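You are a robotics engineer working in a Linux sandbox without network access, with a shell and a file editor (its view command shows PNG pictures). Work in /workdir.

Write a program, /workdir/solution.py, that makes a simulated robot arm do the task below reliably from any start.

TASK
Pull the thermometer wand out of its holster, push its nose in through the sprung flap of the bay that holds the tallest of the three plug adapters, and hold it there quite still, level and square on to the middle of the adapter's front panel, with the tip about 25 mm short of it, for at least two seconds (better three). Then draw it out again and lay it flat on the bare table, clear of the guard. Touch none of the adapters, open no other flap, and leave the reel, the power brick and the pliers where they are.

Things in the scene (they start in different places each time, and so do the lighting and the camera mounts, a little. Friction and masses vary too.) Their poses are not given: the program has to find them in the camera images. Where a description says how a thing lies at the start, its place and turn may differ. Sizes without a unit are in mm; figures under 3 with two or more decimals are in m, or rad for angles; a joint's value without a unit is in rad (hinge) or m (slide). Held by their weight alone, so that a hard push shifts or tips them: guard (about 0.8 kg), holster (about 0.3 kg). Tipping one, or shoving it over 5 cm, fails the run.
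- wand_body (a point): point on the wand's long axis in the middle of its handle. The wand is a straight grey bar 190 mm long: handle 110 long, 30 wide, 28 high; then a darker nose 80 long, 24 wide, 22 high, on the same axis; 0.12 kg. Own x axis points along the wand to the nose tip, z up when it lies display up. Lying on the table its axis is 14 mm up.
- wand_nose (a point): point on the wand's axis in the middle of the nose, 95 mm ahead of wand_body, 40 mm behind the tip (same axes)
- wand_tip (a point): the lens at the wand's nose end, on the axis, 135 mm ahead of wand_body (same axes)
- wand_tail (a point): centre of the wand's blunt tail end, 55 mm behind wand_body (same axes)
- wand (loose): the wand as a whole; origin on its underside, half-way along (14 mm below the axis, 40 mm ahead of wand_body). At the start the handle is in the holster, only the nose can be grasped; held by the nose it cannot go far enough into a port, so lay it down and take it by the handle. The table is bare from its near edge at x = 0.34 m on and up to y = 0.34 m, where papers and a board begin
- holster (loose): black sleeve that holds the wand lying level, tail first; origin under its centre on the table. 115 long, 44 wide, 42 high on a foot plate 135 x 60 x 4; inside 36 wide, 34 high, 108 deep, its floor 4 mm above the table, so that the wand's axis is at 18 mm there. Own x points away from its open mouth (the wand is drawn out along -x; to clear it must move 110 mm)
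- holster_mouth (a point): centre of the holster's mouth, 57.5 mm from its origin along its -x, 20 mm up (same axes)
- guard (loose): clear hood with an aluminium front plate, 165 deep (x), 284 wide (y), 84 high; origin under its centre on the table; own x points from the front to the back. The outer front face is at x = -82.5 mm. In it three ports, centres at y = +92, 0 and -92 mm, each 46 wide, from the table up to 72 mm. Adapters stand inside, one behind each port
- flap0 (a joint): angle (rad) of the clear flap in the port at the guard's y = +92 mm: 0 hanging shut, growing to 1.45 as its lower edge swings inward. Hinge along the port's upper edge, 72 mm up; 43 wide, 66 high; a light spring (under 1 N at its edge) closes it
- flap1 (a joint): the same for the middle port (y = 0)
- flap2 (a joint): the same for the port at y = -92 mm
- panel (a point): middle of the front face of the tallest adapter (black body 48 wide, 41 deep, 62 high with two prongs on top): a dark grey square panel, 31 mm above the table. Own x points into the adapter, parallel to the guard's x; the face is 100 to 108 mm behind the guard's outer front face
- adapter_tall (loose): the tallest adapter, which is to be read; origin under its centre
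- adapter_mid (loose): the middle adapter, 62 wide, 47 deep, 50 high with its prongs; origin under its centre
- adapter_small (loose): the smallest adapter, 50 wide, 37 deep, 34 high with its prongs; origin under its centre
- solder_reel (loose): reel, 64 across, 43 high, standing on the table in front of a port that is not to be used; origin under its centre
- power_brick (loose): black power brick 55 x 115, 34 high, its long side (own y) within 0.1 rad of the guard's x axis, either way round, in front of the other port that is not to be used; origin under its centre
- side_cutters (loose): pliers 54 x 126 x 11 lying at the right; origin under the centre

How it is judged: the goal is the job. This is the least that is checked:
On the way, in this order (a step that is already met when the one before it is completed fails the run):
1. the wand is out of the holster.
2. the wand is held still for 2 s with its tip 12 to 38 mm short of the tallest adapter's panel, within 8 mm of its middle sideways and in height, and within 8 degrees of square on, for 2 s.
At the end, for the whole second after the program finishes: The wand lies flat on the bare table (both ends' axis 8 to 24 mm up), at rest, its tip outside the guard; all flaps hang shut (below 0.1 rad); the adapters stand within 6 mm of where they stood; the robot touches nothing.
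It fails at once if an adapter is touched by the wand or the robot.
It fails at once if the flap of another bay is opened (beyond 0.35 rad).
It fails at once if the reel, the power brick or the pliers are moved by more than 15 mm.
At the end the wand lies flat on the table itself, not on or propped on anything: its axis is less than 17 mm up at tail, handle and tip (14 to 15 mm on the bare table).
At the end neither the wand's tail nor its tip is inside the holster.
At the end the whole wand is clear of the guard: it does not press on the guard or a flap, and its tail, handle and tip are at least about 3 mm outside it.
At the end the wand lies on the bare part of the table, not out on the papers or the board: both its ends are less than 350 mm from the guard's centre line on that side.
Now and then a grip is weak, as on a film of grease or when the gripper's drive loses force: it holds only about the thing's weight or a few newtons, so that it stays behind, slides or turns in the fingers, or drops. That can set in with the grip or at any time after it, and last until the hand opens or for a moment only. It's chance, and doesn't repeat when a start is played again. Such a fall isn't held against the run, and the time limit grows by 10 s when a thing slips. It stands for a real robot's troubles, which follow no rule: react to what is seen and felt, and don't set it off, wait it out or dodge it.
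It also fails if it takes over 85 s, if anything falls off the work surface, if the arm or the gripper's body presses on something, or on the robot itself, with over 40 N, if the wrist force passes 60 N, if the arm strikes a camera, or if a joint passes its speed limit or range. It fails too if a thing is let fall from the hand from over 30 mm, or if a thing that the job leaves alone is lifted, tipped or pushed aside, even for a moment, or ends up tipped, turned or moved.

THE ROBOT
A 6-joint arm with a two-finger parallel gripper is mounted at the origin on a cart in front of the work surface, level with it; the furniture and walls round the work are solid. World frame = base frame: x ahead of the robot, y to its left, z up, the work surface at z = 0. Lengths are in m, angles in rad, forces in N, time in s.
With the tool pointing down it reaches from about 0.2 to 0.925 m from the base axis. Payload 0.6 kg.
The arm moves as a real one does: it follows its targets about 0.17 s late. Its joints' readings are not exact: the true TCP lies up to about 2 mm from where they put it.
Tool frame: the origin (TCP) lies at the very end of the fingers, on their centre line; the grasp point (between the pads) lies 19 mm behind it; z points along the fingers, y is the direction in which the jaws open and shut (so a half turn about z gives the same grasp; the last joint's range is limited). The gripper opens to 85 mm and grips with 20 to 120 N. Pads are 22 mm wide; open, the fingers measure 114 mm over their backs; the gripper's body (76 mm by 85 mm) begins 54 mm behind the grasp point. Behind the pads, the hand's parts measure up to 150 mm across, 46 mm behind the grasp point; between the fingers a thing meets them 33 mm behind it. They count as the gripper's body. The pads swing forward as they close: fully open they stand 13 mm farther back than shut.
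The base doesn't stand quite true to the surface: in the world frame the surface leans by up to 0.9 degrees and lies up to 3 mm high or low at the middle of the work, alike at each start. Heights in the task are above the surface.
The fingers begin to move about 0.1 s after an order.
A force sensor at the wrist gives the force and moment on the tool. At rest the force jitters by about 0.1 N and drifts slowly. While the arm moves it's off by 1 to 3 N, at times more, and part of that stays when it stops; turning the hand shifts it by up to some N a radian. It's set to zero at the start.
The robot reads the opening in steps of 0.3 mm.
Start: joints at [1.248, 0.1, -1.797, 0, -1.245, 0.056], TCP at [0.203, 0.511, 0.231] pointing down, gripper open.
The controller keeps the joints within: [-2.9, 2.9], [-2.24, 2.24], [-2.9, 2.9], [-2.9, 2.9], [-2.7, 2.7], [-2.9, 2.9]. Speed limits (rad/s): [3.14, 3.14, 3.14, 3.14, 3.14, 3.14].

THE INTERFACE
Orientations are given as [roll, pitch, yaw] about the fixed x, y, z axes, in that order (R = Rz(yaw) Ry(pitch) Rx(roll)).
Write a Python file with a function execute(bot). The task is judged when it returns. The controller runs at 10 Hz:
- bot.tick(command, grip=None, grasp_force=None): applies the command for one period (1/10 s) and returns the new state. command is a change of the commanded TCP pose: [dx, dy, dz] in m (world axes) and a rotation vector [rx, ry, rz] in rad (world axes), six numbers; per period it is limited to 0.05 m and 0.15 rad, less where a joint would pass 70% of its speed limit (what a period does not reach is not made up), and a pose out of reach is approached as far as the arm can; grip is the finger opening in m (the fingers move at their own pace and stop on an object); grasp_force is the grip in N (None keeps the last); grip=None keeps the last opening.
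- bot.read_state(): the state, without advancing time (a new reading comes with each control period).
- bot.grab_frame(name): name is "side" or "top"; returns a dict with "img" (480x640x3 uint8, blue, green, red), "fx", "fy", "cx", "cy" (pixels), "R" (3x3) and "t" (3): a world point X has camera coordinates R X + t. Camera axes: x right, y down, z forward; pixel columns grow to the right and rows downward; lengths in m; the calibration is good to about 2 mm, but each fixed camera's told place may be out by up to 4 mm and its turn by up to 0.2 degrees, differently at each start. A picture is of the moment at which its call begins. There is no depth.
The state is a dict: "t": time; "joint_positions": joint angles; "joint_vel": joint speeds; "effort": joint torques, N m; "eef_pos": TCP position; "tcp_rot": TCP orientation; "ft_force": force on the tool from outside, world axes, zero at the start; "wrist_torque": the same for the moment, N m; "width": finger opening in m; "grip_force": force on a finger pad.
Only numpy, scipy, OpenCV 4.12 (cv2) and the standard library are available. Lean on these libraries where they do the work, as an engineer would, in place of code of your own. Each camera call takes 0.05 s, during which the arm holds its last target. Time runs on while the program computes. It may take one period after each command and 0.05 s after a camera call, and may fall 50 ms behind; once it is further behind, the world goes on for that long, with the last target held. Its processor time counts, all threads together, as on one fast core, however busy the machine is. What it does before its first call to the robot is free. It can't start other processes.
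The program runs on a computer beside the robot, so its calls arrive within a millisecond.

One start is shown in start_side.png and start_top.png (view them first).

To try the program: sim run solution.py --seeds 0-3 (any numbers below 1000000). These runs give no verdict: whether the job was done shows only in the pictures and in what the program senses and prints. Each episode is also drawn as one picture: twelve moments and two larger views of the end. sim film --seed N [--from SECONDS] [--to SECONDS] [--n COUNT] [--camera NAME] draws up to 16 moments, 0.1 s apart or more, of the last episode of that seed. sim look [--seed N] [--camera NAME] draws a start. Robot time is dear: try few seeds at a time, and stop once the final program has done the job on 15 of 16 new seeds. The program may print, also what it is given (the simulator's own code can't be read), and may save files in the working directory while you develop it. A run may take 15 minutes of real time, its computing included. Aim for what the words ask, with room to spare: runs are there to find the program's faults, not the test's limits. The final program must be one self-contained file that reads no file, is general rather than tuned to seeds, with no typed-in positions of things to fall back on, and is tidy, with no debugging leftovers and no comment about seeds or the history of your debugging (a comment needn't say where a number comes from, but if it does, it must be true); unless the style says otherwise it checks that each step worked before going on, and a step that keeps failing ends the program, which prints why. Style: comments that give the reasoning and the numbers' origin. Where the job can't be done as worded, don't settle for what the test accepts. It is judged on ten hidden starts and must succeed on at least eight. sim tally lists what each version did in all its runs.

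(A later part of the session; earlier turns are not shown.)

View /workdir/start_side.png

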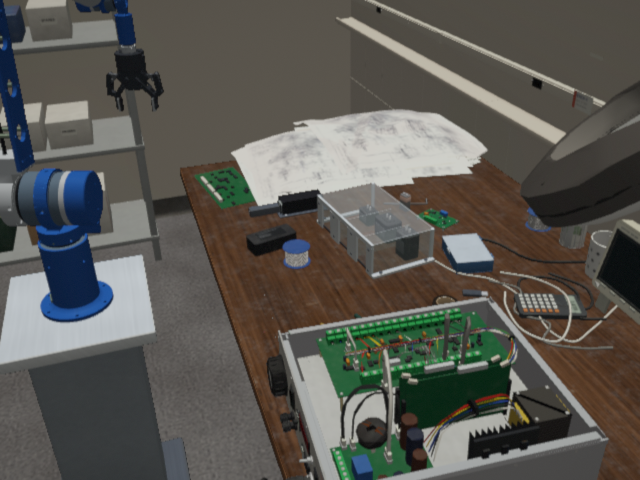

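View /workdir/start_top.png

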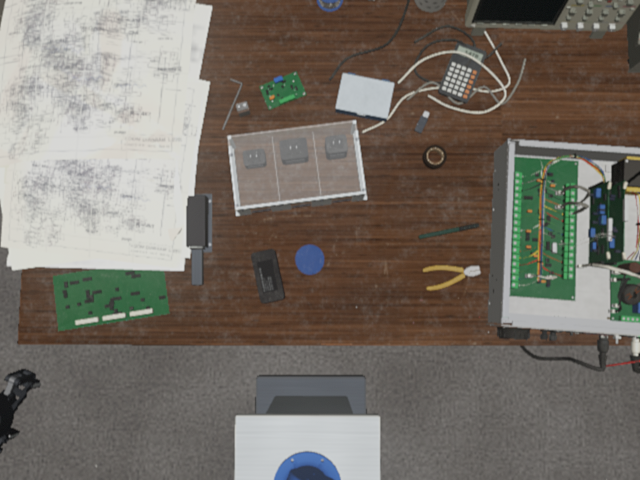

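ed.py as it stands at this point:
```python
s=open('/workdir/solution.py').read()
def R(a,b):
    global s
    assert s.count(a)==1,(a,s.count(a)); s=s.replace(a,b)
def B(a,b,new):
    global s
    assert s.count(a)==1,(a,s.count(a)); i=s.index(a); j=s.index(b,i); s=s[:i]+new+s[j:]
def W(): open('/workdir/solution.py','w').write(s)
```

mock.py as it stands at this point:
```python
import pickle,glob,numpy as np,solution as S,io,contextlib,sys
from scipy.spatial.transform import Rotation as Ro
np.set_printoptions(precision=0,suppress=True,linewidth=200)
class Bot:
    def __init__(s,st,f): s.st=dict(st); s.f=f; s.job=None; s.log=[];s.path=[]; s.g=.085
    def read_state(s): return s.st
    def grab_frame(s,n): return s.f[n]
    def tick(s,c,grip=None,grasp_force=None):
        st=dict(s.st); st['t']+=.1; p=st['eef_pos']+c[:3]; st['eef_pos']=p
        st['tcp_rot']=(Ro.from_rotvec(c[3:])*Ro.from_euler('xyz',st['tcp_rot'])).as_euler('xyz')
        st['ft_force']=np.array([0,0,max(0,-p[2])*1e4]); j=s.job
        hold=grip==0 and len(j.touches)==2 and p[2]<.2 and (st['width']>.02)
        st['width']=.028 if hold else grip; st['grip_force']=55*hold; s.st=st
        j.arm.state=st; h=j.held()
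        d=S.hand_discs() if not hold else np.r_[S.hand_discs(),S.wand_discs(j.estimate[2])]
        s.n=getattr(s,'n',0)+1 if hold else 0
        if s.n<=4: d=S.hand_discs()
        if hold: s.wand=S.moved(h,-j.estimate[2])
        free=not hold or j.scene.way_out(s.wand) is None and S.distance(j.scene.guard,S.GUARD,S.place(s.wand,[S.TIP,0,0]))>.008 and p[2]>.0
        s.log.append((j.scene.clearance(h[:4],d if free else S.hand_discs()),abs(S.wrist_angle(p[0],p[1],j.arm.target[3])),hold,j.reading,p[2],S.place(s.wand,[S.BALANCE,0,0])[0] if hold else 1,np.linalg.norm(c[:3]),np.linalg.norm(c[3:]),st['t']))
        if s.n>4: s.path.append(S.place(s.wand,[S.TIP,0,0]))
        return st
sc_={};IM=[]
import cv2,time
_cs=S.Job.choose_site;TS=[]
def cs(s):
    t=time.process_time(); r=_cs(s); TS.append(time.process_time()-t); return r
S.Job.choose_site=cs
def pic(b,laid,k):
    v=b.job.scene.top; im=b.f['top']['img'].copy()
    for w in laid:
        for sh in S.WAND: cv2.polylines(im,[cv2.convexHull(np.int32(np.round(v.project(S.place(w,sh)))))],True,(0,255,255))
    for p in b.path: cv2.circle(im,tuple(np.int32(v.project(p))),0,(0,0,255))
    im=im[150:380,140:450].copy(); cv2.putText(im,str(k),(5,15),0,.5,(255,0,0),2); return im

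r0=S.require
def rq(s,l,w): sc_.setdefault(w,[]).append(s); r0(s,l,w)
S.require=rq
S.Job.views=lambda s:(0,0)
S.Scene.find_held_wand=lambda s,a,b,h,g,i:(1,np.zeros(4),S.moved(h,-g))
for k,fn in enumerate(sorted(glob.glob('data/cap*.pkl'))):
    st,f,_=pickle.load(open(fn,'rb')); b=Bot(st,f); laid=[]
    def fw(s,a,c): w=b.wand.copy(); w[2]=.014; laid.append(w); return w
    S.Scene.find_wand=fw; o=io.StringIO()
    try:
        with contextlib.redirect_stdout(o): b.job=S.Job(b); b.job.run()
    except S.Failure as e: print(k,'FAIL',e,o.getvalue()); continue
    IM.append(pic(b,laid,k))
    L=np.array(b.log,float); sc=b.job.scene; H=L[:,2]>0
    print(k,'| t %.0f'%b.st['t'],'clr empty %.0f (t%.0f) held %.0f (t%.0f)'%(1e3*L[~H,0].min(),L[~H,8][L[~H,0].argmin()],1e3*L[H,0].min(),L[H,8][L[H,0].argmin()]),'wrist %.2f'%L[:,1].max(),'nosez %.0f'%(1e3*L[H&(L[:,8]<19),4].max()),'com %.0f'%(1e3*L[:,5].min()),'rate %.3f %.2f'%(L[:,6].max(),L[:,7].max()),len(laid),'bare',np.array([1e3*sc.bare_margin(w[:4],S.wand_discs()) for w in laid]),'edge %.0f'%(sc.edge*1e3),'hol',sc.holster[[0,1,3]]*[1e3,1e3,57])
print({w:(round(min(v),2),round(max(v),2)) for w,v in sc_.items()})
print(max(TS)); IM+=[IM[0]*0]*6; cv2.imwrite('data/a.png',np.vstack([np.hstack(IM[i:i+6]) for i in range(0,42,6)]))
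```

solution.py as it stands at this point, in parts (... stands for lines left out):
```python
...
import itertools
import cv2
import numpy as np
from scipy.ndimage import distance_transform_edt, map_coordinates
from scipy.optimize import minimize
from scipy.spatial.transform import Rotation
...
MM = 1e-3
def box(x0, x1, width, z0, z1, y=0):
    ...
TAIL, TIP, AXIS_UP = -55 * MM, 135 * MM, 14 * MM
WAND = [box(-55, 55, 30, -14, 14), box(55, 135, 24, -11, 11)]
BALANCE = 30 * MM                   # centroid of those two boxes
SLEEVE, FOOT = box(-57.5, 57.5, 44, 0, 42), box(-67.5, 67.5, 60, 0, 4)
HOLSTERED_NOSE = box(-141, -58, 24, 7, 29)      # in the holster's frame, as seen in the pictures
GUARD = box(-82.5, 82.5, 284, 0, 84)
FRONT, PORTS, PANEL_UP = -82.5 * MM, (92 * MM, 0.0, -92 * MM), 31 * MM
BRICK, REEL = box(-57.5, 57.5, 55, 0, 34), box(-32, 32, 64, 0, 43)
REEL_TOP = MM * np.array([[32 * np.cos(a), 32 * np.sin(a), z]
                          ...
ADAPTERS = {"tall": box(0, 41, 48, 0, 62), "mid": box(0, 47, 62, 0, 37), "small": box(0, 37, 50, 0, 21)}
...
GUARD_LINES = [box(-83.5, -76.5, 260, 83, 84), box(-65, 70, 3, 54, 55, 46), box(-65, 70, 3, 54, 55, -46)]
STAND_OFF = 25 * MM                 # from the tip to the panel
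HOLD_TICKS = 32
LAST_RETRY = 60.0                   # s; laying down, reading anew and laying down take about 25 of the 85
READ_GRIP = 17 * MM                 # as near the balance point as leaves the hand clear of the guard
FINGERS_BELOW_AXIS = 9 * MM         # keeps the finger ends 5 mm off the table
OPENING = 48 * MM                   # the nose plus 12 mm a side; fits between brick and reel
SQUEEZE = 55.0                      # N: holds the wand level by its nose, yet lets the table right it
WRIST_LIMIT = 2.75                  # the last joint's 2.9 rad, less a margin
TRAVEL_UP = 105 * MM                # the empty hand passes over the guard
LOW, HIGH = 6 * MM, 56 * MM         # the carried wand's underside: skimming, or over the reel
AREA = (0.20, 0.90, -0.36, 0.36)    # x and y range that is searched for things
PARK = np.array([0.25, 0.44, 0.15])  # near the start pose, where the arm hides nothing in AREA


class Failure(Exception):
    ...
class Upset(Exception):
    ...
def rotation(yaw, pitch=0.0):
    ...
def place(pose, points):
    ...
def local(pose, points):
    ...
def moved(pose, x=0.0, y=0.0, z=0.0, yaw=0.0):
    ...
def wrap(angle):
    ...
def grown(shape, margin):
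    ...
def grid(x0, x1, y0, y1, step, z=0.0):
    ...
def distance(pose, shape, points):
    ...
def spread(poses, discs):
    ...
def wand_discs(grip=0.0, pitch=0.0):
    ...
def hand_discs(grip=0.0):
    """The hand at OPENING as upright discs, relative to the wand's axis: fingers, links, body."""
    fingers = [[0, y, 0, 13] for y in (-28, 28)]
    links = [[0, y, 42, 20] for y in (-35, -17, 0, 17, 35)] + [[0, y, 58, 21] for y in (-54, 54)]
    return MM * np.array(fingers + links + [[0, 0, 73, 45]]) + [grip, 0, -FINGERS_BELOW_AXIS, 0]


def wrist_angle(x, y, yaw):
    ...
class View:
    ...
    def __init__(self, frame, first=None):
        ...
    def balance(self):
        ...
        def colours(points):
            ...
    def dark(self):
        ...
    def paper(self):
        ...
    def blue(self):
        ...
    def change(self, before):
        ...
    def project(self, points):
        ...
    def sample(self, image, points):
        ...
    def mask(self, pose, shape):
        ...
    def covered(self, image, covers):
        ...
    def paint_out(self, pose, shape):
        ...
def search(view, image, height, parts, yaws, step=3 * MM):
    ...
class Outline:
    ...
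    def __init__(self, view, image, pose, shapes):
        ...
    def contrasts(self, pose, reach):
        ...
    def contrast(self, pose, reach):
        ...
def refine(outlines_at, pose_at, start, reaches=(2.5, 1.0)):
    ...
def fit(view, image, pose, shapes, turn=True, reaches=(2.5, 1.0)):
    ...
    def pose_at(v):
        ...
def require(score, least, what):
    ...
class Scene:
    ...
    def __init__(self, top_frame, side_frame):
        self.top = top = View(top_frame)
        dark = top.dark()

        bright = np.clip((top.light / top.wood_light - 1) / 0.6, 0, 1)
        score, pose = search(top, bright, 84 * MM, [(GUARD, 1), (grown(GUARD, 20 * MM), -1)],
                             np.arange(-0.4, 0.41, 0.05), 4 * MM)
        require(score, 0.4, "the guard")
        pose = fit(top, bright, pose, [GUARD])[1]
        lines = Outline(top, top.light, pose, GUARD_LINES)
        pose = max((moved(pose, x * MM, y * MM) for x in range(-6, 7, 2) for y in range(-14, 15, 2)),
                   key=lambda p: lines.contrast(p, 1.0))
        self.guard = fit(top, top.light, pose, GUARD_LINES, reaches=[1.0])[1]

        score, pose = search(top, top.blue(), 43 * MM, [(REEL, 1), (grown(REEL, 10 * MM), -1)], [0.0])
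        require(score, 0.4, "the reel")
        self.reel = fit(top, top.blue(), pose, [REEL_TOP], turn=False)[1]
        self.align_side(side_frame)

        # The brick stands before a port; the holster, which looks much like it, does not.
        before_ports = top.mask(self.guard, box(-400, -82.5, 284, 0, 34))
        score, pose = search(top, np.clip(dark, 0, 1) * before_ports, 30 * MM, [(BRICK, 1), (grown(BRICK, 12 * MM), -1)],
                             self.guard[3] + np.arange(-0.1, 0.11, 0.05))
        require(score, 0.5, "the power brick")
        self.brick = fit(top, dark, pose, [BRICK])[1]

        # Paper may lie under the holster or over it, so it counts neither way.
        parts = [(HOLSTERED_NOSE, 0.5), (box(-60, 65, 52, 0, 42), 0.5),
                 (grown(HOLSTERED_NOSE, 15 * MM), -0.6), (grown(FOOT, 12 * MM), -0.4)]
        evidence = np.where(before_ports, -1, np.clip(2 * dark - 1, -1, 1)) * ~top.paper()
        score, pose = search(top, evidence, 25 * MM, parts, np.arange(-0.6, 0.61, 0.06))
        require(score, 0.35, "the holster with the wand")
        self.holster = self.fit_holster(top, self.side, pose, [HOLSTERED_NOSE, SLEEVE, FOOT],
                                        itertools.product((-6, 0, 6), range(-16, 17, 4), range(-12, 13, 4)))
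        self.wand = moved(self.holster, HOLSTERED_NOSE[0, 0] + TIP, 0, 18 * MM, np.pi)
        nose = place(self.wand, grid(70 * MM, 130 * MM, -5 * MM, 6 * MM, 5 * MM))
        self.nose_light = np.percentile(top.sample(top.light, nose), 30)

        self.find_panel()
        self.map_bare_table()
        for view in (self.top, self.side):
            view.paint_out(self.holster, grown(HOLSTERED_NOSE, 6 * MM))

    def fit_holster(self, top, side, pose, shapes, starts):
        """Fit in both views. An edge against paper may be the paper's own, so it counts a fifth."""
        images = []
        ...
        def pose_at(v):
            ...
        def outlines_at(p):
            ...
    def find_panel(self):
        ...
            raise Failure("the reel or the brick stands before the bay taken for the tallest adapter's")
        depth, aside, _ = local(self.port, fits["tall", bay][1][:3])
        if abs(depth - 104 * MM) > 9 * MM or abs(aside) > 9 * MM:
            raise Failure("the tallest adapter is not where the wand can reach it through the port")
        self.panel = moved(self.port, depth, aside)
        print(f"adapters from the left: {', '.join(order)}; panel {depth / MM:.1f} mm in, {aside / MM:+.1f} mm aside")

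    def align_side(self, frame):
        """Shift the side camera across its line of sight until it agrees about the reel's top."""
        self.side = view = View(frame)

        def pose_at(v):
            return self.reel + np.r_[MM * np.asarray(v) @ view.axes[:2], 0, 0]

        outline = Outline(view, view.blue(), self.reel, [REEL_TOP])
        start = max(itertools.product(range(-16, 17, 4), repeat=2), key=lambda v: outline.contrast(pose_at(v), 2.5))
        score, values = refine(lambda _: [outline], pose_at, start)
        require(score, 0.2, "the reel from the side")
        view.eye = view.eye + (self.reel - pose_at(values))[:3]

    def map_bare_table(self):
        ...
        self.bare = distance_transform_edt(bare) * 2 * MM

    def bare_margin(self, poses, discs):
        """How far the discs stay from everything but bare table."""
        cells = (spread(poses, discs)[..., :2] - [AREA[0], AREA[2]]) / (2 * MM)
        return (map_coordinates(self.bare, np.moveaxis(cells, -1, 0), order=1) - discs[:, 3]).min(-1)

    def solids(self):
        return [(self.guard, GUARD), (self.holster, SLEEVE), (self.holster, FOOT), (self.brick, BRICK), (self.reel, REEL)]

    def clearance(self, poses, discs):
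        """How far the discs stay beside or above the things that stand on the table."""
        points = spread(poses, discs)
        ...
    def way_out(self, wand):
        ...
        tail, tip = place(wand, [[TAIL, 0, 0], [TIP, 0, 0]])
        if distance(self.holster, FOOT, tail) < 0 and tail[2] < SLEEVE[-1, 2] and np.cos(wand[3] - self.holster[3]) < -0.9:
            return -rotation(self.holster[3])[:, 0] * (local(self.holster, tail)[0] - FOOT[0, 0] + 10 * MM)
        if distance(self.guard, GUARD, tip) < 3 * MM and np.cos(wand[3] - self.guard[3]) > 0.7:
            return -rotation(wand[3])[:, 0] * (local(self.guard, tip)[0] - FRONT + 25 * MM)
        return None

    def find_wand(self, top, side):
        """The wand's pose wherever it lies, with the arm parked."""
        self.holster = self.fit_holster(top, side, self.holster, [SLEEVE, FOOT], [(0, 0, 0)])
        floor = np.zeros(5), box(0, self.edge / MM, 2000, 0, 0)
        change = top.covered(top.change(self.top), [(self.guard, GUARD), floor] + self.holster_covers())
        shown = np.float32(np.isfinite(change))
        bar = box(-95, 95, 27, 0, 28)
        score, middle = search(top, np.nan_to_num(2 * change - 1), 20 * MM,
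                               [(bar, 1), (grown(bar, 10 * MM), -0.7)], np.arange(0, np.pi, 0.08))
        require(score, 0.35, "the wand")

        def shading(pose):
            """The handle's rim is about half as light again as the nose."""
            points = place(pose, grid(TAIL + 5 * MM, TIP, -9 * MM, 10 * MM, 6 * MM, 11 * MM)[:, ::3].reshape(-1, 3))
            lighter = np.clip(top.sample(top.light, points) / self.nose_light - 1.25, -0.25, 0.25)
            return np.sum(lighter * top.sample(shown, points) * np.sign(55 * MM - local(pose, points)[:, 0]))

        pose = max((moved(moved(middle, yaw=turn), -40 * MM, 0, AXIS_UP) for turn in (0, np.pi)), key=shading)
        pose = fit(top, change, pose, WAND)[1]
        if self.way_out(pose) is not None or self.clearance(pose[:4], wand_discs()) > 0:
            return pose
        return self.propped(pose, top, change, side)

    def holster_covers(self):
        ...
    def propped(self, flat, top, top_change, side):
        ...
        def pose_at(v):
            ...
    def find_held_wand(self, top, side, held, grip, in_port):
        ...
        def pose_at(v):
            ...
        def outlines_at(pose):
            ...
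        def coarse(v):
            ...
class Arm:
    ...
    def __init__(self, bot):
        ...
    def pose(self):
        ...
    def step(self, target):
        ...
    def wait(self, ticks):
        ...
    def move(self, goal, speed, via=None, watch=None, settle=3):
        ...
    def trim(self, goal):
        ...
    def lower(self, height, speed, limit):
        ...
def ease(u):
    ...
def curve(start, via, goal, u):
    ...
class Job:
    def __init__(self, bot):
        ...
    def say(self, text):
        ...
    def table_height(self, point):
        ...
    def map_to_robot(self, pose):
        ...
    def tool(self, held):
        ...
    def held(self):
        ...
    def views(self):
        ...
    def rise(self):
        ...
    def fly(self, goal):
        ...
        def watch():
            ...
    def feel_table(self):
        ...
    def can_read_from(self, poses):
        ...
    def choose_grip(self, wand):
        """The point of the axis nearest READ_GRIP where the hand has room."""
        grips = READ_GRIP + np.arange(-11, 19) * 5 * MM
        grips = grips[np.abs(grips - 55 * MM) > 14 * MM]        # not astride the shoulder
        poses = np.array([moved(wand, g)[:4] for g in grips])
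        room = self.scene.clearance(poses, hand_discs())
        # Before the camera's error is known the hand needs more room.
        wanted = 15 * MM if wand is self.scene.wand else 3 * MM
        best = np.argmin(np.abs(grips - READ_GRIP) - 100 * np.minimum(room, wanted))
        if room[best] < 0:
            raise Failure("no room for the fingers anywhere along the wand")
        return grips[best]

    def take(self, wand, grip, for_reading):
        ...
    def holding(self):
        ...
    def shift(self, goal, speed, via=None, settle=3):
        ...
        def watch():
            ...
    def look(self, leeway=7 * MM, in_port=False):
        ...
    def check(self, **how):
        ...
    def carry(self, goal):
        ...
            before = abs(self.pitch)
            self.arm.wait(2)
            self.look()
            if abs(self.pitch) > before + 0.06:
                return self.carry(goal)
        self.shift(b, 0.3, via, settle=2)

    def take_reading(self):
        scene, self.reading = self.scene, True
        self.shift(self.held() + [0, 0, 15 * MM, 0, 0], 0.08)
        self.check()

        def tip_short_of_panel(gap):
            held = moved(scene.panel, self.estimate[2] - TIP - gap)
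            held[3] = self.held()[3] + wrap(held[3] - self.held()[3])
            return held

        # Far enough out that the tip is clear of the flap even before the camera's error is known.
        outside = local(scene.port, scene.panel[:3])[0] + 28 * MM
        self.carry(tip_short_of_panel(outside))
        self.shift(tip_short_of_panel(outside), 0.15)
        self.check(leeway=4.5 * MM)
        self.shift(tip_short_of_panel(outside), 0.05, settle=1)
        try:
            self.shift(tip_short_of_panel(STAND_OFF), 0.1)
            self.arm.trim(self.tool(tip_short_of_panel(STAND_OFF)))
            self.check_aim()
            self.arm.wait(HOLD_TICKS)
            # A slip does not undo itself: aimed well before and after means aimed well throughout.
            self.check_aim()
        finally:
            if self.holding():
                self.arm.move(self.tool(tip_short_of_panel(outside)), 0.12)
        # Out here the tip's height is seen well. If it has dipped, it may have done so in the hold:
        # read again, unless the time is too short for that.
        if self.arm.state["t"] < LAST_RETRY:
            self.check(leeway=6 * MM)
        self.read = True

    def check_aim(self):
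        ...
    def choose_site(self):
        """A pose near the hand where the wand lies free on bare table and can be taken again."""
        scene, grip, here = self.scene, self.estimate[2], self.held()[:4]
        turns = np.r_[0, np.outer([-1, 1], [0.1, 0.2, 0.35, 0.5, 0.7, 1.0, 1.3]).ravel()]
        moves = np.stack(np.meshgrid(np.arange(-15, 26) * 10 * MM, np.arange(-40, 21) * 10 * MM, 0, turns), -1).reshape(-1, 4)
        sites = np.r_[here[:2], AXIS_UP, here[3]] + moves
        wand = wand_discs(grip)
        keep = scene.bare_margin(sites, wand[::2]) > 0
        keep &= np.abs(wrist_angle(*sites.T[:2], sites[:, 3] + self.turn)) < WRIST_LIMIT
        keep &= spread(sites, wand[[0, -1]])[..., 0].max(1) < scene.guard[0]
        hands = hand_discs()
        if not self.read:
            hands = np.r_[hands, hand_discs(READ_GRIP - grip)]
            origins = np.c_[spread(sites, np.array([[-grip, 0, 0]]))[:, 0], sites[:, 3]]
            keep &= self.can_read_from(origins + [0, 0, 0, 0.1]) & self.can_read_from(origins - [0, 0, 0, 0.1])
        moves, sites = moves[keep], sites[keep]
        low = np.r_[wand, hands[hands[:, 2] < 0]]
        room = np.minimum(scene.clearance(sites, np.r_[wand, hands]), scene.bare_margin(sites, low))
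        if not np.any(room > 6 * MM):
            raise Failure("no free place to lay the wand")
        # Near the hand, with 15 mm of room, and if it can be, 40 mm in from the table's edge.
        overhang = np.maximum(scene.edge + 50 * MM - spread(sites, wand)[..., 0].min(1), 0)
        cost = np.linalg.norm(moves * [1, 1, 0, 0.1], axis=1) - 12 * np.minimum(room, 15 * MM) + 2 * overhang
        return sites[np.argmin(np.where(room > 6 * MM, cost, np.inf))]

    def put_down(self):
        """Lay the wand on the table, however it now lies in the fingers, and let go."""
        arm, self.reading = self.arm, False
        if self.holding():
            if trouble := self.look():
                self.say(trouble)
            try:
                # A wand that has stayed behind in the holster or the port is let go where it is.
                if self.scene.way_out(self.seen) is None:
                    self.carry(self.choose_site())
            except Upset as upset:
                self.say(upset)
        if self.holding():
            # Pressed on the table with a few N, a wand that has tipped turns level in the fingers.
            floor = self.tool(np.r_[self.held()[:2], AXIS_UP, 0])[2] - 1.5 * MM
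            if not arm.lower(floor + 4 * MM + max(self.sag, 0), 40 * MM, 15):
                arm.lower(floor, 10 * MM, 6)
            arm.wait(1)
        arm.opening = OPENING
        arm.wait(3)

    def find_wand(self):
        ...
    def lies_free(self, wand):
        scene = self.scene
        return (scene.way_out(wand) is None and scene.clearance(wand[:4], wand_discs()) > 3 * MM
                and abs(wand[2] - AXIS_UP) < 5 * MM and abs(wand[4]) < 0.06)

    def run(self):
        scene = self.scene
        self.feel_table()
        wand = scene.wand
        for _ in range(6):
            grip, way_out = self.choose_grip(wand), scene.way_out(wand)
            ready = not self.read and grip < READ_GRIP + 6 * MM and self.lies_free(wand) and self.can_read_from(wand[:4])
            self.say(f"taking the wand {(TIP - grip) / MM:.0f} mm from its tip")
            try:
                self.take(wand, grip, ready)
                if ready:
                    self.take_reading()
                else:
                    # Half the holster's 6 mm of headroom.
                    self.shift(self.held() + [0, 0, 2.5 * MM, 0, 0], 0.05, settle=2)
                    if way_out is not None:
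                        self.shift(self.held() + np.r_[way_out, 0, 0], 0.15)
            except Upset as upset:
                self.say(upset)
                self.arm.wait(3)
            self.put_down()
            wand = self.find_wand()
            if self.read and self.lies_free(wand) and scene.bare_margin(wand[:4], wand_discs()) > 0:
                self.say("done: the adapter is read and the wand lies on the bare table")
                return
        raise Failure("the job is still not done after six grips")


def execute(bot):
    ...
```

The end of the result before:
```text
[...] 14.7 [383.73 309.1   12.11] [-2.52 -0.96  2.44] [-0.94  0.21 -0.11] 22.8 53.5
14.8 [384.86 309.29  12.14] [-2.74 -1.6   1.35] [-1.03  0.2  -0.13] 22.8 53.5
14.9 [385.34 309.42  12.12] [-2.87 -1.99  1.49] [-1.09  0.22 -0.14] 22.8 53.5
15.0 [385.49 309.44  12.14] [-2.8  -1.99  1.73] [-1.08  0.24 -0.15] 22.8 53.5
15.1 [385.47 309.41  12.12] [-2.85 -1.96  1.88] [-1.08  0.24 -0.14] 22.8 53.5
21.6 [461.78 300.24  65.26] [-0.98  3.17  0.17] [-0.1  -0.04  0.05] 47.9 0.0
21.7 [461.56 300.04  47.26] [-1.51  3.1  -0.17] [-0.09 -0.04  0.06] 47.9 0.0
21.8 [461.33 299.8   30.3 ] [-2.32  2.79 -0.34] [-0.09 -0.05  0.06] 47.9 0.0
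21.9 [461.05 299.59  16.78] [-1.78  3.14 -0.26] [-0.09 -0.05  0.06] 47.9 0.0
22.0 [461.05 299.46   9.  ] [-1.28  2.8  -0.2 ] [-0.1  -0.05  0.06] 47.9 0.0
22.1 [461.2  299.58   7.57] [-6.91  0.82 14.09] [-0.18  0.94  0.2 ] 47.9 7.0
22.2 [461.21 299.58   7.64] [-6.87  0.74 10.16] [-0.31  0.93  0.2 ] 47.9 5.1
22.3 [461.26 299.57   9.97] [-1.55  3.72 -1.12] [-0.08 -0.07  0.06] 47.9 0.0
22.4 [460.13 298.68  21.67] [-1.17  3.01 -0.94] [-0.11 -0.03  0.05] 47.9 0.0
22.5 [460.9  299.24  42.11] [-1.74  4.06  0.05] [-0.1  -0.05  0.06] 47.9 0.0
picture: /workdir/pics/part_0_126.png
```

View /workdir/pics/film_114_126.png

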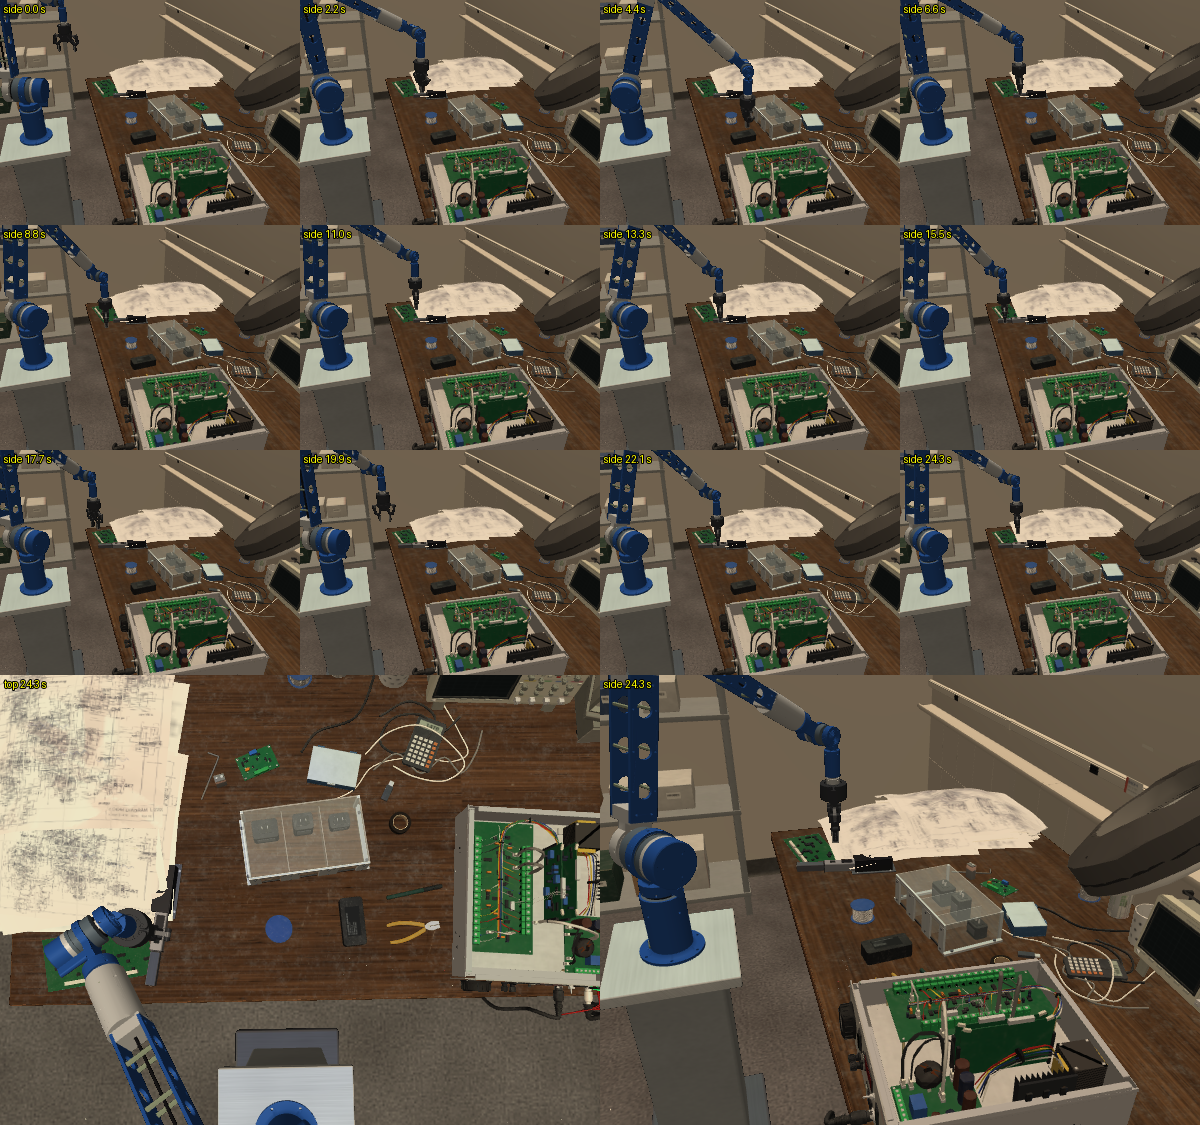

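```bash
cd /workdir; python3 - <<'E'
import pickle,glob,numpy as np,solution as S,cv2
np.set_printoptions(precision=3,suppress=True,linewidth=200)
fs=sorted(glob.glob('data/cap*.pkl')); row=[]
for k in (68,89,38):
    st,f,_=pickle.load(open(fs[k],'rb')); sc=S.Scene(f['top'],f['side']); v=sc.top
    im=cv2.resize(f['top']['img'][130:370,30:400],None,fx=2,fy=2,interpolation=cv2.INTER_CUBIC)
    for p,sh in sc.solids()+[(sc.wand,S.WAND[1])]:
        cv2.polylines(im,[cv2.convexHull(np.int32((v.project(S.place(p,sh))-[30,130]+.5)*2))],True,(0,255,255))
    b,g,r=cv2.split(f['top']['img']/v.white); gr=(g-np.maximum(b,r))[130:370,30:400]
    row.append(np.vstack([im,cv2.resize(np.dstack([np.uint8(np.clip(gr*800+60,0,255))]*3),None,fx=2,fy=2)])); print(sc.holster,sc.guard,sc.brick,sc.reel,gr.max())
    print([(S.distance(p,sh,S.place(sc.wand,[.092,0,0]))) for p,sh in sc.solids()])
cv2.imwrite('data/b.png',np.hstack(row))
E
```

View /workdir/data/b.png

```text
adapters from the left: small, tall, mid; panel 103.4 mm in, -2.9 mm aside
[ 0.495  0.242  0.    -0.081  0.   ] [ 0.605  0.009  0.    -0.11   0.   ] [ 0.393  0.123  0.    -0.036  0.   ] [ 0.386 -0.061  0.     0.     0.   ] 0.18083835
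[np.float64(0.16744462691912795), np.float64(0.0405), np.float64(0.0305), np.float64(0.09893510130794744), np.float64(0.2783828817991594)]
adapters from the left: tall, small, mid; panel 107.7 mm in, -2.2 mm aside
[0.654 0.171 0.    0.228 0.   ] [ 0.593 -0.062  0.     0.008  0.   ] [ 0.381 -0.064  0.    -0.001  0.   ] [ 0.387 -0.153  0.     0.     0.   ] 0.17445421
[np.float64(0.06843861439272994), np.float64(0.04050000000000004), np.float64(0.03050000000000004), np.float64(0.2207027664604411), np.float64(0.3038555540030195)]
adapters from the left: mid, tall, small; panel 105.6 mm in, -2.8 mm aside
[ 0.573  0.284  0.    -0.149  0.   ] [ 0.683 -0.052  0.     0.126  0.   ] [ 0.489 -0.165  0.     0.084  0.   ] [0.473 0.012 0.    0.    0.   ] 0.17652062
[np.float64(0.24395797252892845), np.float64(0.04050000000000003), np.float64(0.030500000000000027), np.float64(0.4349835020625675), np.float64(0.2545079662835844)]
```

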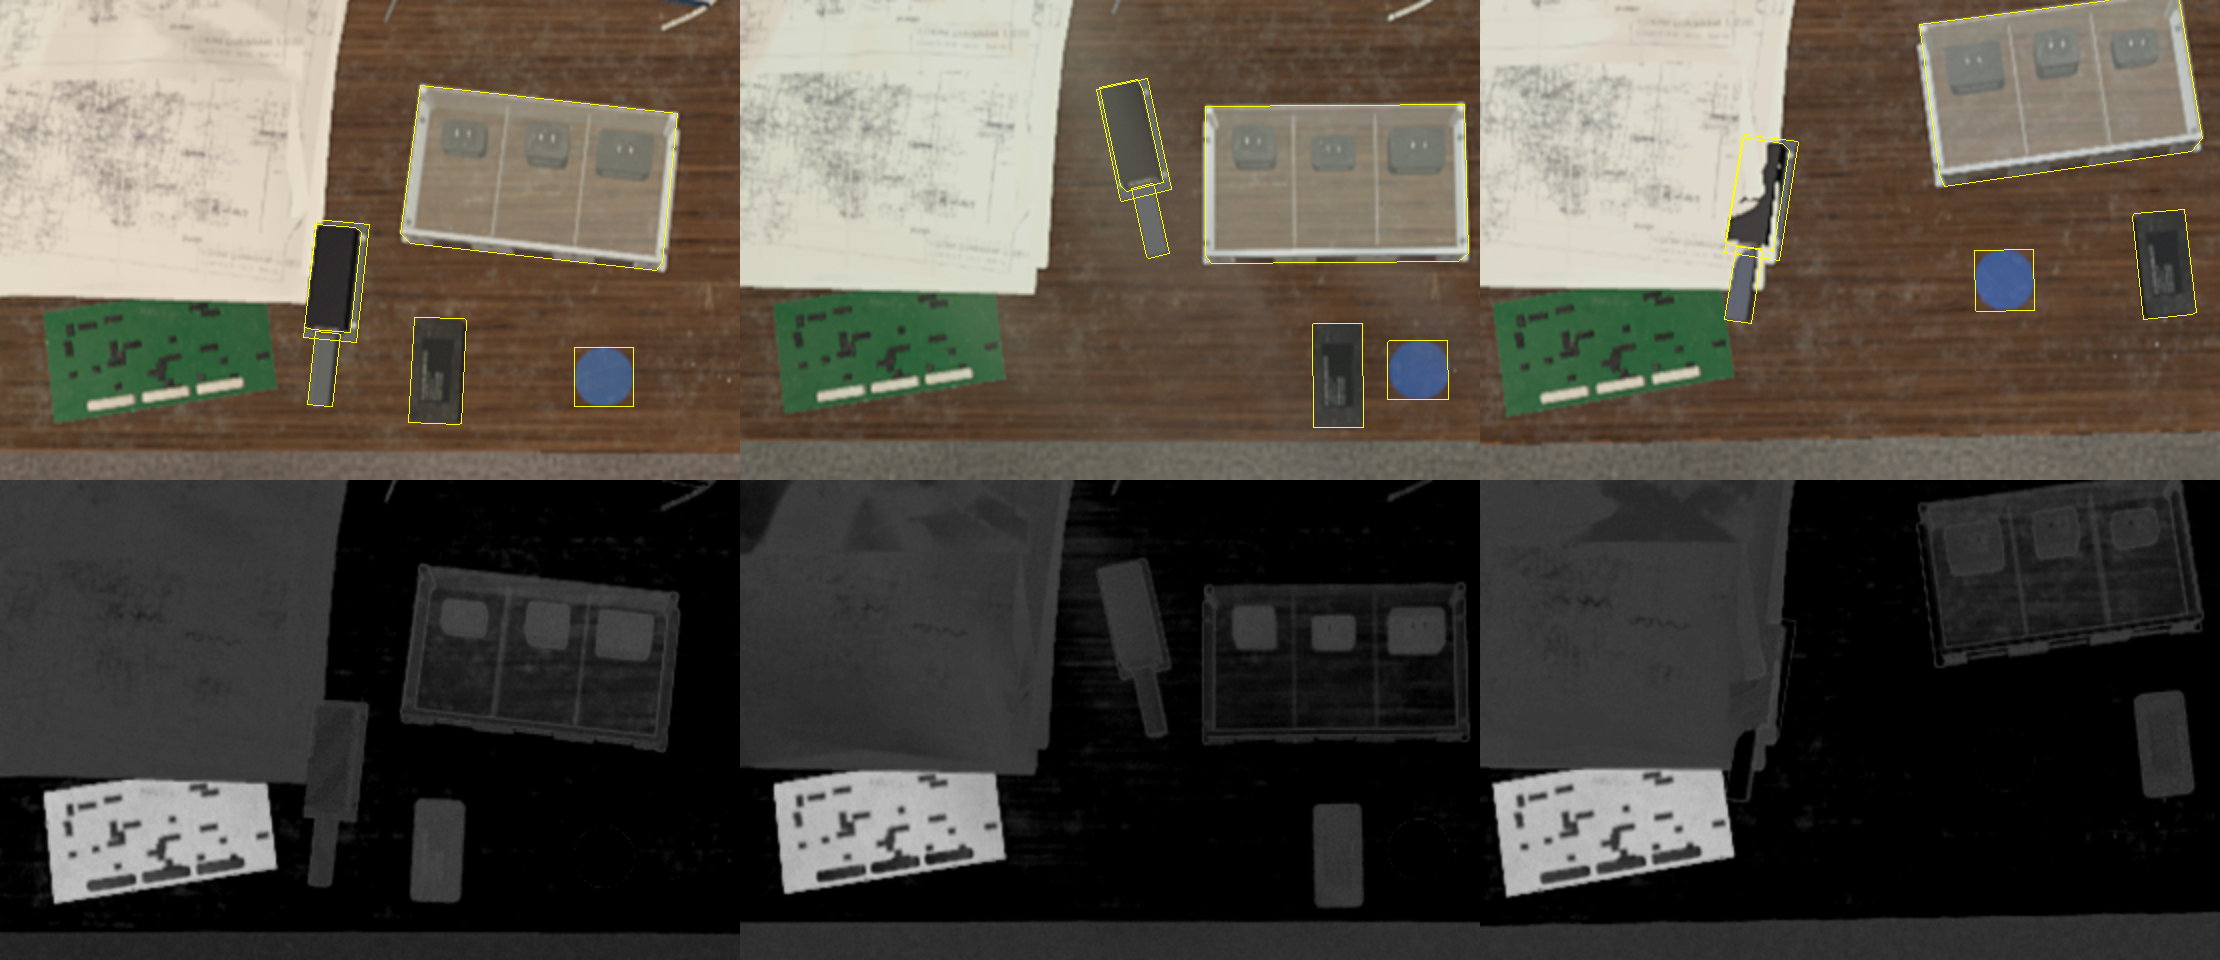

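```bash
cd /workdir; cat > e8.py <<'E'
import ed; from ed import R,B,W
R('[[0, y, 58, 21] for y in (-54, 54)]','[[0, y, 58, 20] for y in (-46, 46)]')
R('WRIST_LIMIT = 2.75 ','WRIST_LIMIT = 2.8  ')
R('[0, 0, 0, 0.1]) & self.can_read_from(origins - [0, 0, 0, 0.1])','[0, 0, 0, 0.06]) & self.can_read_from(origins - [0, 0, 0, 0.06])')
R('[0.1, 0.2, 0.35, 0.5, 0.7, 1.0, 1.3]','[0.1, 0.2, 0.3, 0.45, 0.6, 0.8, 1.0, 1.3, 1.6, 2.0, 2.4, 2.7]')
R('np.arange(-15, 26) * 10 * MM, np.arange(-40, 21) * 10 * MM','np.arange(-15, 29) * 10 * MM, np.arange(-45, 21) * 10 * MM')
R('''        keep = scene.bare_margin(sites, wand[::2]) > 0
''','''        keep = scene.bare_margin(sites, wand[::5]) > 0
''')
R('''        self.find_panel()
''','''        self.find_panel()
        self.find_board()
''')
R('''    def align_side(self''','''    def find_board(self):
        """The green circuit board beside the holster; by touch it is about 11 mm high."""
        cells = grid(0.30, 0.60, 0.15, 0.65, 2 * MM)
        blue, green, red = (self.top.sample(c, cells) for c in cv2.split(self.top.raw / self.top.white))
        _, labels, stats, _ = cv2.connectedComponentsWithStats(np.uint8(green - np.maximum(blue, red) > 0.08))
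        require(len(stats) - 1, 1, "the circuit board")
        patch = cells[labels == 1 + stats[1:, cv2.CC_STAT_AREA].argmax()]
        (x, y), (length, width), degrees = cv2.minAreaRect(np.float32(patch[:, :2] / MM))
        self.board = np.array([x * MM, y * MM, 0, np.radians(degrees), 0]), box(-length / 2, length / 2, width, 0, 11)

    def align_side(self''')
B('    def solids(self):','    def find_wand(self, top','''    def clearances(self, poses, discs, with_holster=True):
        """How far the discs stay beside or above each of the things that stand on the table."""
        solids = [(self.guard, GUARD), (self.brick, BRICK), (self.reel, REEL), self.board]
        solids += [(self.holster, SLEEVE), (self.holster, FOOT)] * with_holster
        points = spread(poses, discs)
        return np.array([np.maximum(distance(pose, shape, points) - discs[:, 3], points[..., 2] - shape[-1, 2]).min(-1)
                         for pose, shape in solids])

    def clearance(self, poses, discs):
        return self.clearances(poses, discs).min(0)

    def depth_in_holster(self, wand):
        """How far the wand must be drawn to leave the holster's foot 10 mm behind; 0 if it is out."""
        tail = place(wand, [TAIL, 0, 0])
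        inside = distance(self.holster, FOOT, tail) < 0 and tail[2] < SLEEVE[-1, 2] and np.cos(wand[3] - self.holster[3]) < -0.9
        return local(self.holster, tail)[0] - FOOT[0, 0] + 10 * MM if inside else 0.0

    def depth_in_port(self, wand):
        """How far the wand must be drawn back to leave the guard 25 mm ahead; 0 if it is out."""
        tip = place(wand, [TIP, 0, 0])
        inside = distance(self.guard, GUARD, tip) < 3 * MM and np.cos(wand[3] - self.guard[3]) > 0.7
        return local(self.guard, tip)[0] - FRONT + 25 * MM if inside else 0.0

    def sheathed(self, wand):
        return self.depth_in_holster(wand) > 0 or self.depth_in_port(wand) > 0

''')
R('if self.way_out(pose) is not None or','if self.sheathed(pose) or')
R('if self.scene.way_out(self.seen) is None:','if not self.scene.sheathed(self.seen):')
R('(scene.way_out(wand) is None and','(not scene.sheathed(wand) and')
R('grip, way_out = self.choose_grip(wand), scene.way_out(wand)','grip = self.choose_grip(wand)')
B('''                    # Half the holster's''','''            except Upset as upset:
                self.say(upset)
                self.arm.wait(3)''','''                    self.draw_out(wand)
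''')
R('''    def take_reading(self):''','''    def draw_out(self, wand):
        """Lift the wand by under half the holster's 6 mm of headroom, and free it if it is in there or in a port."""
        scene = self.scene
        self.shift(self.held() + [0, 0, 2.5 * MM, 0, 0], 0.05, settle=2)
        start = self.held()
        if depth := scene.depth_in_port(wand):
            self.shift(moved(start, -depth), 0.12)
        elif depth := scene.depth_in_holster(wand):
            # With 6 mm of play sideways, the wand can turn about the mouth by up to 0.3 rad as it
            # comes out. That is used where straight on would run into the board or the guard.
            mouth = local(start, place(scene.holster, [SLEEVE[0, 0], 0, 0]))[0]
            discs, options = np.r_[wand_discs(self.estimate[2]), hand_discs()], []
            for veer in np.arange(-0.3, 0.31, 0.1):
                path = np.array([moved(moved(start, mouth, yaw=veer * u), depth * u - mouth)[:4] for u in np.linspace(0, 1, 11)])
                shortfall = np.maximum(12 * MM - scene.clearances(path, discs, with_holster=False), 0)
                options.append((shortfall.sum() + 0.01 * abs(veer), path))
            path = min(options, key=lambda option: option[0])[1]
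            self.shift(path[-1], 0.15, via=2 * path[5] - (path[0] + path[-1]) / 2)

    def take_reading(self):''')
R('''        room = self.scene.clearance(poses, hand_discs())
''','''        rooms = self.scene.clearances(poses, hand_discs())
''')
R('''        best = np.argmin(np.abs(grips - READ_GRIP) - 100 * np.minimum(room, wanted))
        if room[best] < 0:
''','''        best = np.argmin(np.abs(grips - READ_GRIP) + 100 * np.linalg.norm(np.maximum(wanted - rooms, 0), axis=0))
        # The discs are a few mm larger than the hand.
        if rooms[:, best].min() < -4 * MM:
''')
ed.s=ed.s.replace('room > 6 * MM','room > 5 * MM')
W()
E
python3 e8.py; sed -i 's/j.scene.way_out(s.wand) is None/not j.scene.sheathed(s.wand)/; s/s.log.append((j.scene.clearance(h\[:4\],d if free else S.hand_discs()),/s.log.append((j.scene.clearances(h[:4],d if free or j.reading==0 and S.local(j.scene.guard,p)[1]>.15 else S.hand_discs(),False).min(),/' mock.py
OMP_NUM_THREADS=1 python3 mock.py > m.txt; grep -c "| t" m.txt; grep -A3 FAIL m.txt; tail -1 m.txt; awk '/\| t/{if($7<8||$10<8||$15>30||$21!=2)print}' m.txt
```

```text
92
0.31636237899999986
5 | t 39 clr empty 7 (t5) held 6 (t28) wrist 2.50 nosez 11 com 382 rate 0.045 0.14 2 bare [20. 20.] edge 304 hol [563. 215.   3.]
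8 | t 40 clr empty 11 (t37) held 6 (t29) wrist 2.17 nosez 60 com 332 rate 0.045 0.14 2 bare [11. 24.] edge 302 hol [494. 240.  -6.]
9 | t 38 clr empty 14 (t4) held 7 (t27) wrist 2.29 nosez 11 com 354 rate 0.045 0.14 2 bare [33. 26.] edge 308 hol [526. 186.   2.]
12 | t 38 clr empty 14 (t4) held 7 (t27) wrist 2.66 nosez 11 com 382 rate 0.045 0.14 2 bare [20. 16.] edge 304 hol [620. 228.   2.]
13 | t 38 clr empty 7 (t4) held 7 (t27) wrist 1.98 nosez 11 com 352 rate 0.044 0.14 2 bare [12. 18.] edge 308 hol [531. 263.  -2.]
17 | t 40 clr empty 19 (t3) held 6 (t28) wrist 2.72 nosez 11 com 382 rate 0.045 0.14 2 bare [19. 17.] edge 306 hol [615. 184.   5.]
22 | t 38 clr empty 7 (t4) held 7 (t27) wrist 1.92 nosez 11 com 351 rate 0.044 0.14 2 bare [18. 13.] edge 296 hol [534. 208.  -8.]
23 | t 40 clr empty 14 (t5) held 6 (t29) wrist 2.17 nosez 11 com 351 rate 0.044 0.14 2 bare [21. 19.] edge 302 hol [521. 216.   9.]
25 | t 38 clr empty 7 (t4) held 8 (t27) wrist 2.49 nosez 11 com 426 rate 0.044 0.14 2 bare [18. 36.] edge 306 hol [622. 269.  -8.]
26 | t 40 clr empty 10 (t4) held 7 (t29) wrist 2.53 nosez 11 com 397 rate 0.044 0.14 2 bare [17. 32.] edge 298 hol [590. 147.  -1.]
30 | t 40 clr empty 14 (t5) held 7 (t29) wrist 2.71 nosez 11 com 405 rate 0.045 0.14 2 bare [23. 29.] edge 304 hol [623. 209.   3.]
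32 | t 40 clr empty 11 (t37) held 7 (t25) wrist 2.14 nosez 60 com 329 rate 0.045 0.14 2 bare [ 6. 17.] edge 304 hol [490. 262.   7.]
34 | t 41 clr empty 14 (t5) held 7 (t29) wrist 2.68 nosez 11 com 440 rate 0.045 0.14 2 bare [19. 25.] edge 300 hol [634. 184.   3.]
36 | t 41 clr empty 11 (t38) held 7 (t30) wrist 2.62 nosez 11 com 374 rate 0.044 0.14 2 bare [39. 22.] edge 308 hol [547. 250.   9.]
37 | t 41 clr empty 16 (t5) held 6 (t29) wrist 2.52 nosez 11 com 382 rate 0.045 0.14 2 bare [20. 15.] edge 300 hol [575. 245.   7.]
38 | t 41 clr empty -2 (t11) held -2 (t12) wrist 2.72 nosez 11 com 388 rate 0.045 0.14 2 bare [18. 20.] edge 304 hol [573. 284.  -9.]
40 | t 38 clr empty 14 (t4) held 7 (t28) wrist 2.67 nosez 11 com 388 rate 0.044 0.14 2 bare [20. 22.] edge 302 hol [567. 213.  11.]
42 | t 40 clr empty 11 (t37) held 8 (t29) wrist 2.09 nosez 60 com 336 rate 0.045 0.14 2 bare [12. 14.] edge 304 hol [499. 233.  -3.]
43 | t 39 clr empty 14 (t4) held 6 (t28) wrist 2.73 nosez 11 com 414 rate 0.044 0.14 2 bare [16. 27.] edge 302 hol [617. 194.   6.]
44 | t 39 clr empty 7 (t5) held 7 (t28) wrist 2.15 nosez 11 com 362 rate 0.045 0.14 2 bare [37. 25.] edge 306 hol [538. 247.   1.]
47 | t 40 clr empty 14 (t5) held 8 (t29) wrist 2.29 nosez 60 com 335 rate 0.044 0.14 2 bare [14. 28.] edge 300 hol [497. 258.   0.]
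48 | t 38 clr empty 11 (t36) held 6 (t27) wrist 2.63 nosez 11 com 350 rate 0.045 0.14 2 bare [19. 29.] edge 306 hol [528. 210.   6.]
49 | t 40 clr empty 16 (t36) held 6 (t28) wrist 2.74 nosez 11 com 378 rate 0.045 0.14 2 bare [17. 15.] edge 300 hol [637. 172.  10.]
51 | t 40 clr empty 11 (t4) held 6 (t29) wrist 2.59 nosez 11 com 376 rate 0.044 0.14 2 bare [19. 43.] edge 304 hol [583. 168.   4.]
52 | t 40 clr empty 22 (t3) held 6 (t28) wrist 1.92 nosez 11 com 354 rate 0.045 0.14 2 bare [17. 19.] edge 308 hol [537. 202.  -8.]
53 | t 40 clr empty 11 (t16) held 7 (t28) wrist 2.63 nosez 11 com 345 rate 0.044 0.14 2 bare [14. 16.] edge 302 hol [522. 203.  12.]
55 | t 40 clr empty 14 (t5) held 6 (t29) wrist 2.66 nosez 11 com 382 rate 0.045 0.14 2 bare [21. 25.] edge 298 hol [560. 230.  12.]
57 | t 40 clr empty 11 (t37) held 6 (t29) wrist 2.64 nosez 11 com 333 rate 0.045 0.14 2 bare [41. 28.] edge 298 hol [515. 270.   2.]
58 | t 40 clr empty 16 (t3) held 7 (t28) wrist 2.63 nosez 11 com 374 rate 0.044 0.14 2 bare [16. 19.] edge 302 hol [570. 270.   9.]
59 | t 39 clr empty 15 (t11) held 7 (t28) wrist 2.62 nosez 11 com 376 rate 0.045 0.14 2 bare [22. 18.] edge 300 hol [613. 190.  -3.]
60 | t 42 clr empty 4 (t10) held 0 (t12) wrist 2.56 nosez 60 com 371 rate 0.044 0.14 2 bare [ 7. 16.] edge 302 hol [584. 284.  -8.]
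62 | t 40 clr empty 14 (t5) held 7 (t29) wrist 2.53 nosez 11 com 440 rate 0.043 0.14 2 bare [23. 27.] edge 304 hol [625. 187.  -7.]
65 | t 40 clr empty 14 (t5) held 6 (t29) wrist 2.39 nosez 11 com 393 rate 0.044 0.14 2 bare [22. 28.] edge 304 hol [581. 210.  -3.]
66 | t 38 clr empty 11 (t36) held 6 (t27) wrist 2.28 nosez 11 com 384 rate 0.044 0.14 2 bare [22. 19.] edge 304 hol [574. 154.  -4.]
67 | t 39 clr empty 17 (t36) held 7 (t28) wrist 2.11 nosez 11 com 350 rate 0.044 0.14 2 bare [14. 25.] edge 298 hol [532. 216.   2.]
68 | t 45 clr empty 11 (t43) held 6 (t34) wrist 2.73 nosez 60 com 333 rate 0.044 0.14 2 bare [15. 14.] edge 304 hol [495. 242.  -5.]
71 | t 38 clr empty 7 (t4) held 6 (t27) wrist 2.20 nosez 11 com 348 rate 0.044 0.14 2 bare [16. 33.] edge 298 hol [530. 190.   3.]
73 | t 41 clr empty 20 (t22) held 7 (t29) wrist 1.76 nosez 11 com 360 rate 0.044 0.14 2 bare [33. 18.] edge 306 hol [538. 237.   4.]
74 | t 40 clr empty 15 (t5) held 6 (t28) wrist 2.62 nosez 11 com 365 rate 0.044 0.14 2 bare [37. 26.] edge 298 hol [558. 153.  11.]
76 | t 39 clr empty 15 (t3) held 7 (t28) wrist 2.72 nosez 11 com 364 rate 0.044 0.14 2 bare [29. 35.] edge 302 hol [632. 213.   7.]
77 | t 39 clr empty 15 (t36) held 7 (t28) wrist 2.49 nosez 11 com 360 rate 0.044 0.14 2 bare [34. 34.] edge 302 hol [535. 143.  -1.]
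79 | t 41 clr empty 11 (t38) held 7 (t27) wrist 2.09 nosez 11 com 364 rate 0.044 0.14 2 bare [21. 13.] edge 304 hol [547. 181.  -3.]
80 | t 39 clr empty 7 (t4) held 6 (t27) wrist 2.68 nosez 11 com 385 rate 0.043 0.14 2 bare [22. 13.] edge 302 hol [613. 198.   1.]
81 | t 37 clr empty 18 (t3) held 6 (t27) wrist 2.29 nosez 11 com 317 rate 0.044 0.14 2 bare [34. 28.] edge 302 hol [497. 249.  -0.]
82 | t 37 clr empty 15 (t3) held 6 (t27) wrist 2.55 nosez 11 com 377 rate 0.044 0.14 2 bare [17. 16.] edge 304 hol [558. 225.   1.]
83 | t 40 clr empty 7 (t4) held 6 (t29) wrist 2.52 nosez 11 com 395 rate 0.045 0.14 2 bare [19. 39.] edge 304 hol [617. 197.  -3.]
86 | t 39 clr empty 7 (t4) held 8 (t28) wrist 2.74 nosez 11 com 360 rate 0.045 0.14 2 bare [14. 14.] edge 304 hol [541. 162.   1.]
88 | t 37 clr empty 15 (t3) held 7 (t26) wrist 2.58 nosez 11 com 398 rate 0.044 0.14 2 bare [23. 22.] edge 308 hol [623. 209.  -4.]
89 | t 37 clr empty 5 (t10) held 2 (t12) wrist 2.60 nosez 11 com 374 rate 0.045 0.14 2 bare [24. 16.] edge 308 hol [654. 171.  13.]
90 | t 42 clr empty 16 (t3) held 6 (t30) wrist 2.33 nosez 60 com 349 rate 0.043 0.14 2 bare [21. 27.] edge 298 hol [511. 220.  -4.]
91 | t 38 clr empty 13 (t10) held 7 (t27) wrist 2.70 nosez 11 com 376 rate 0.044 0.14 2 bare [17. 19.] edge 306 hol [575. 263.  -4.]
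```

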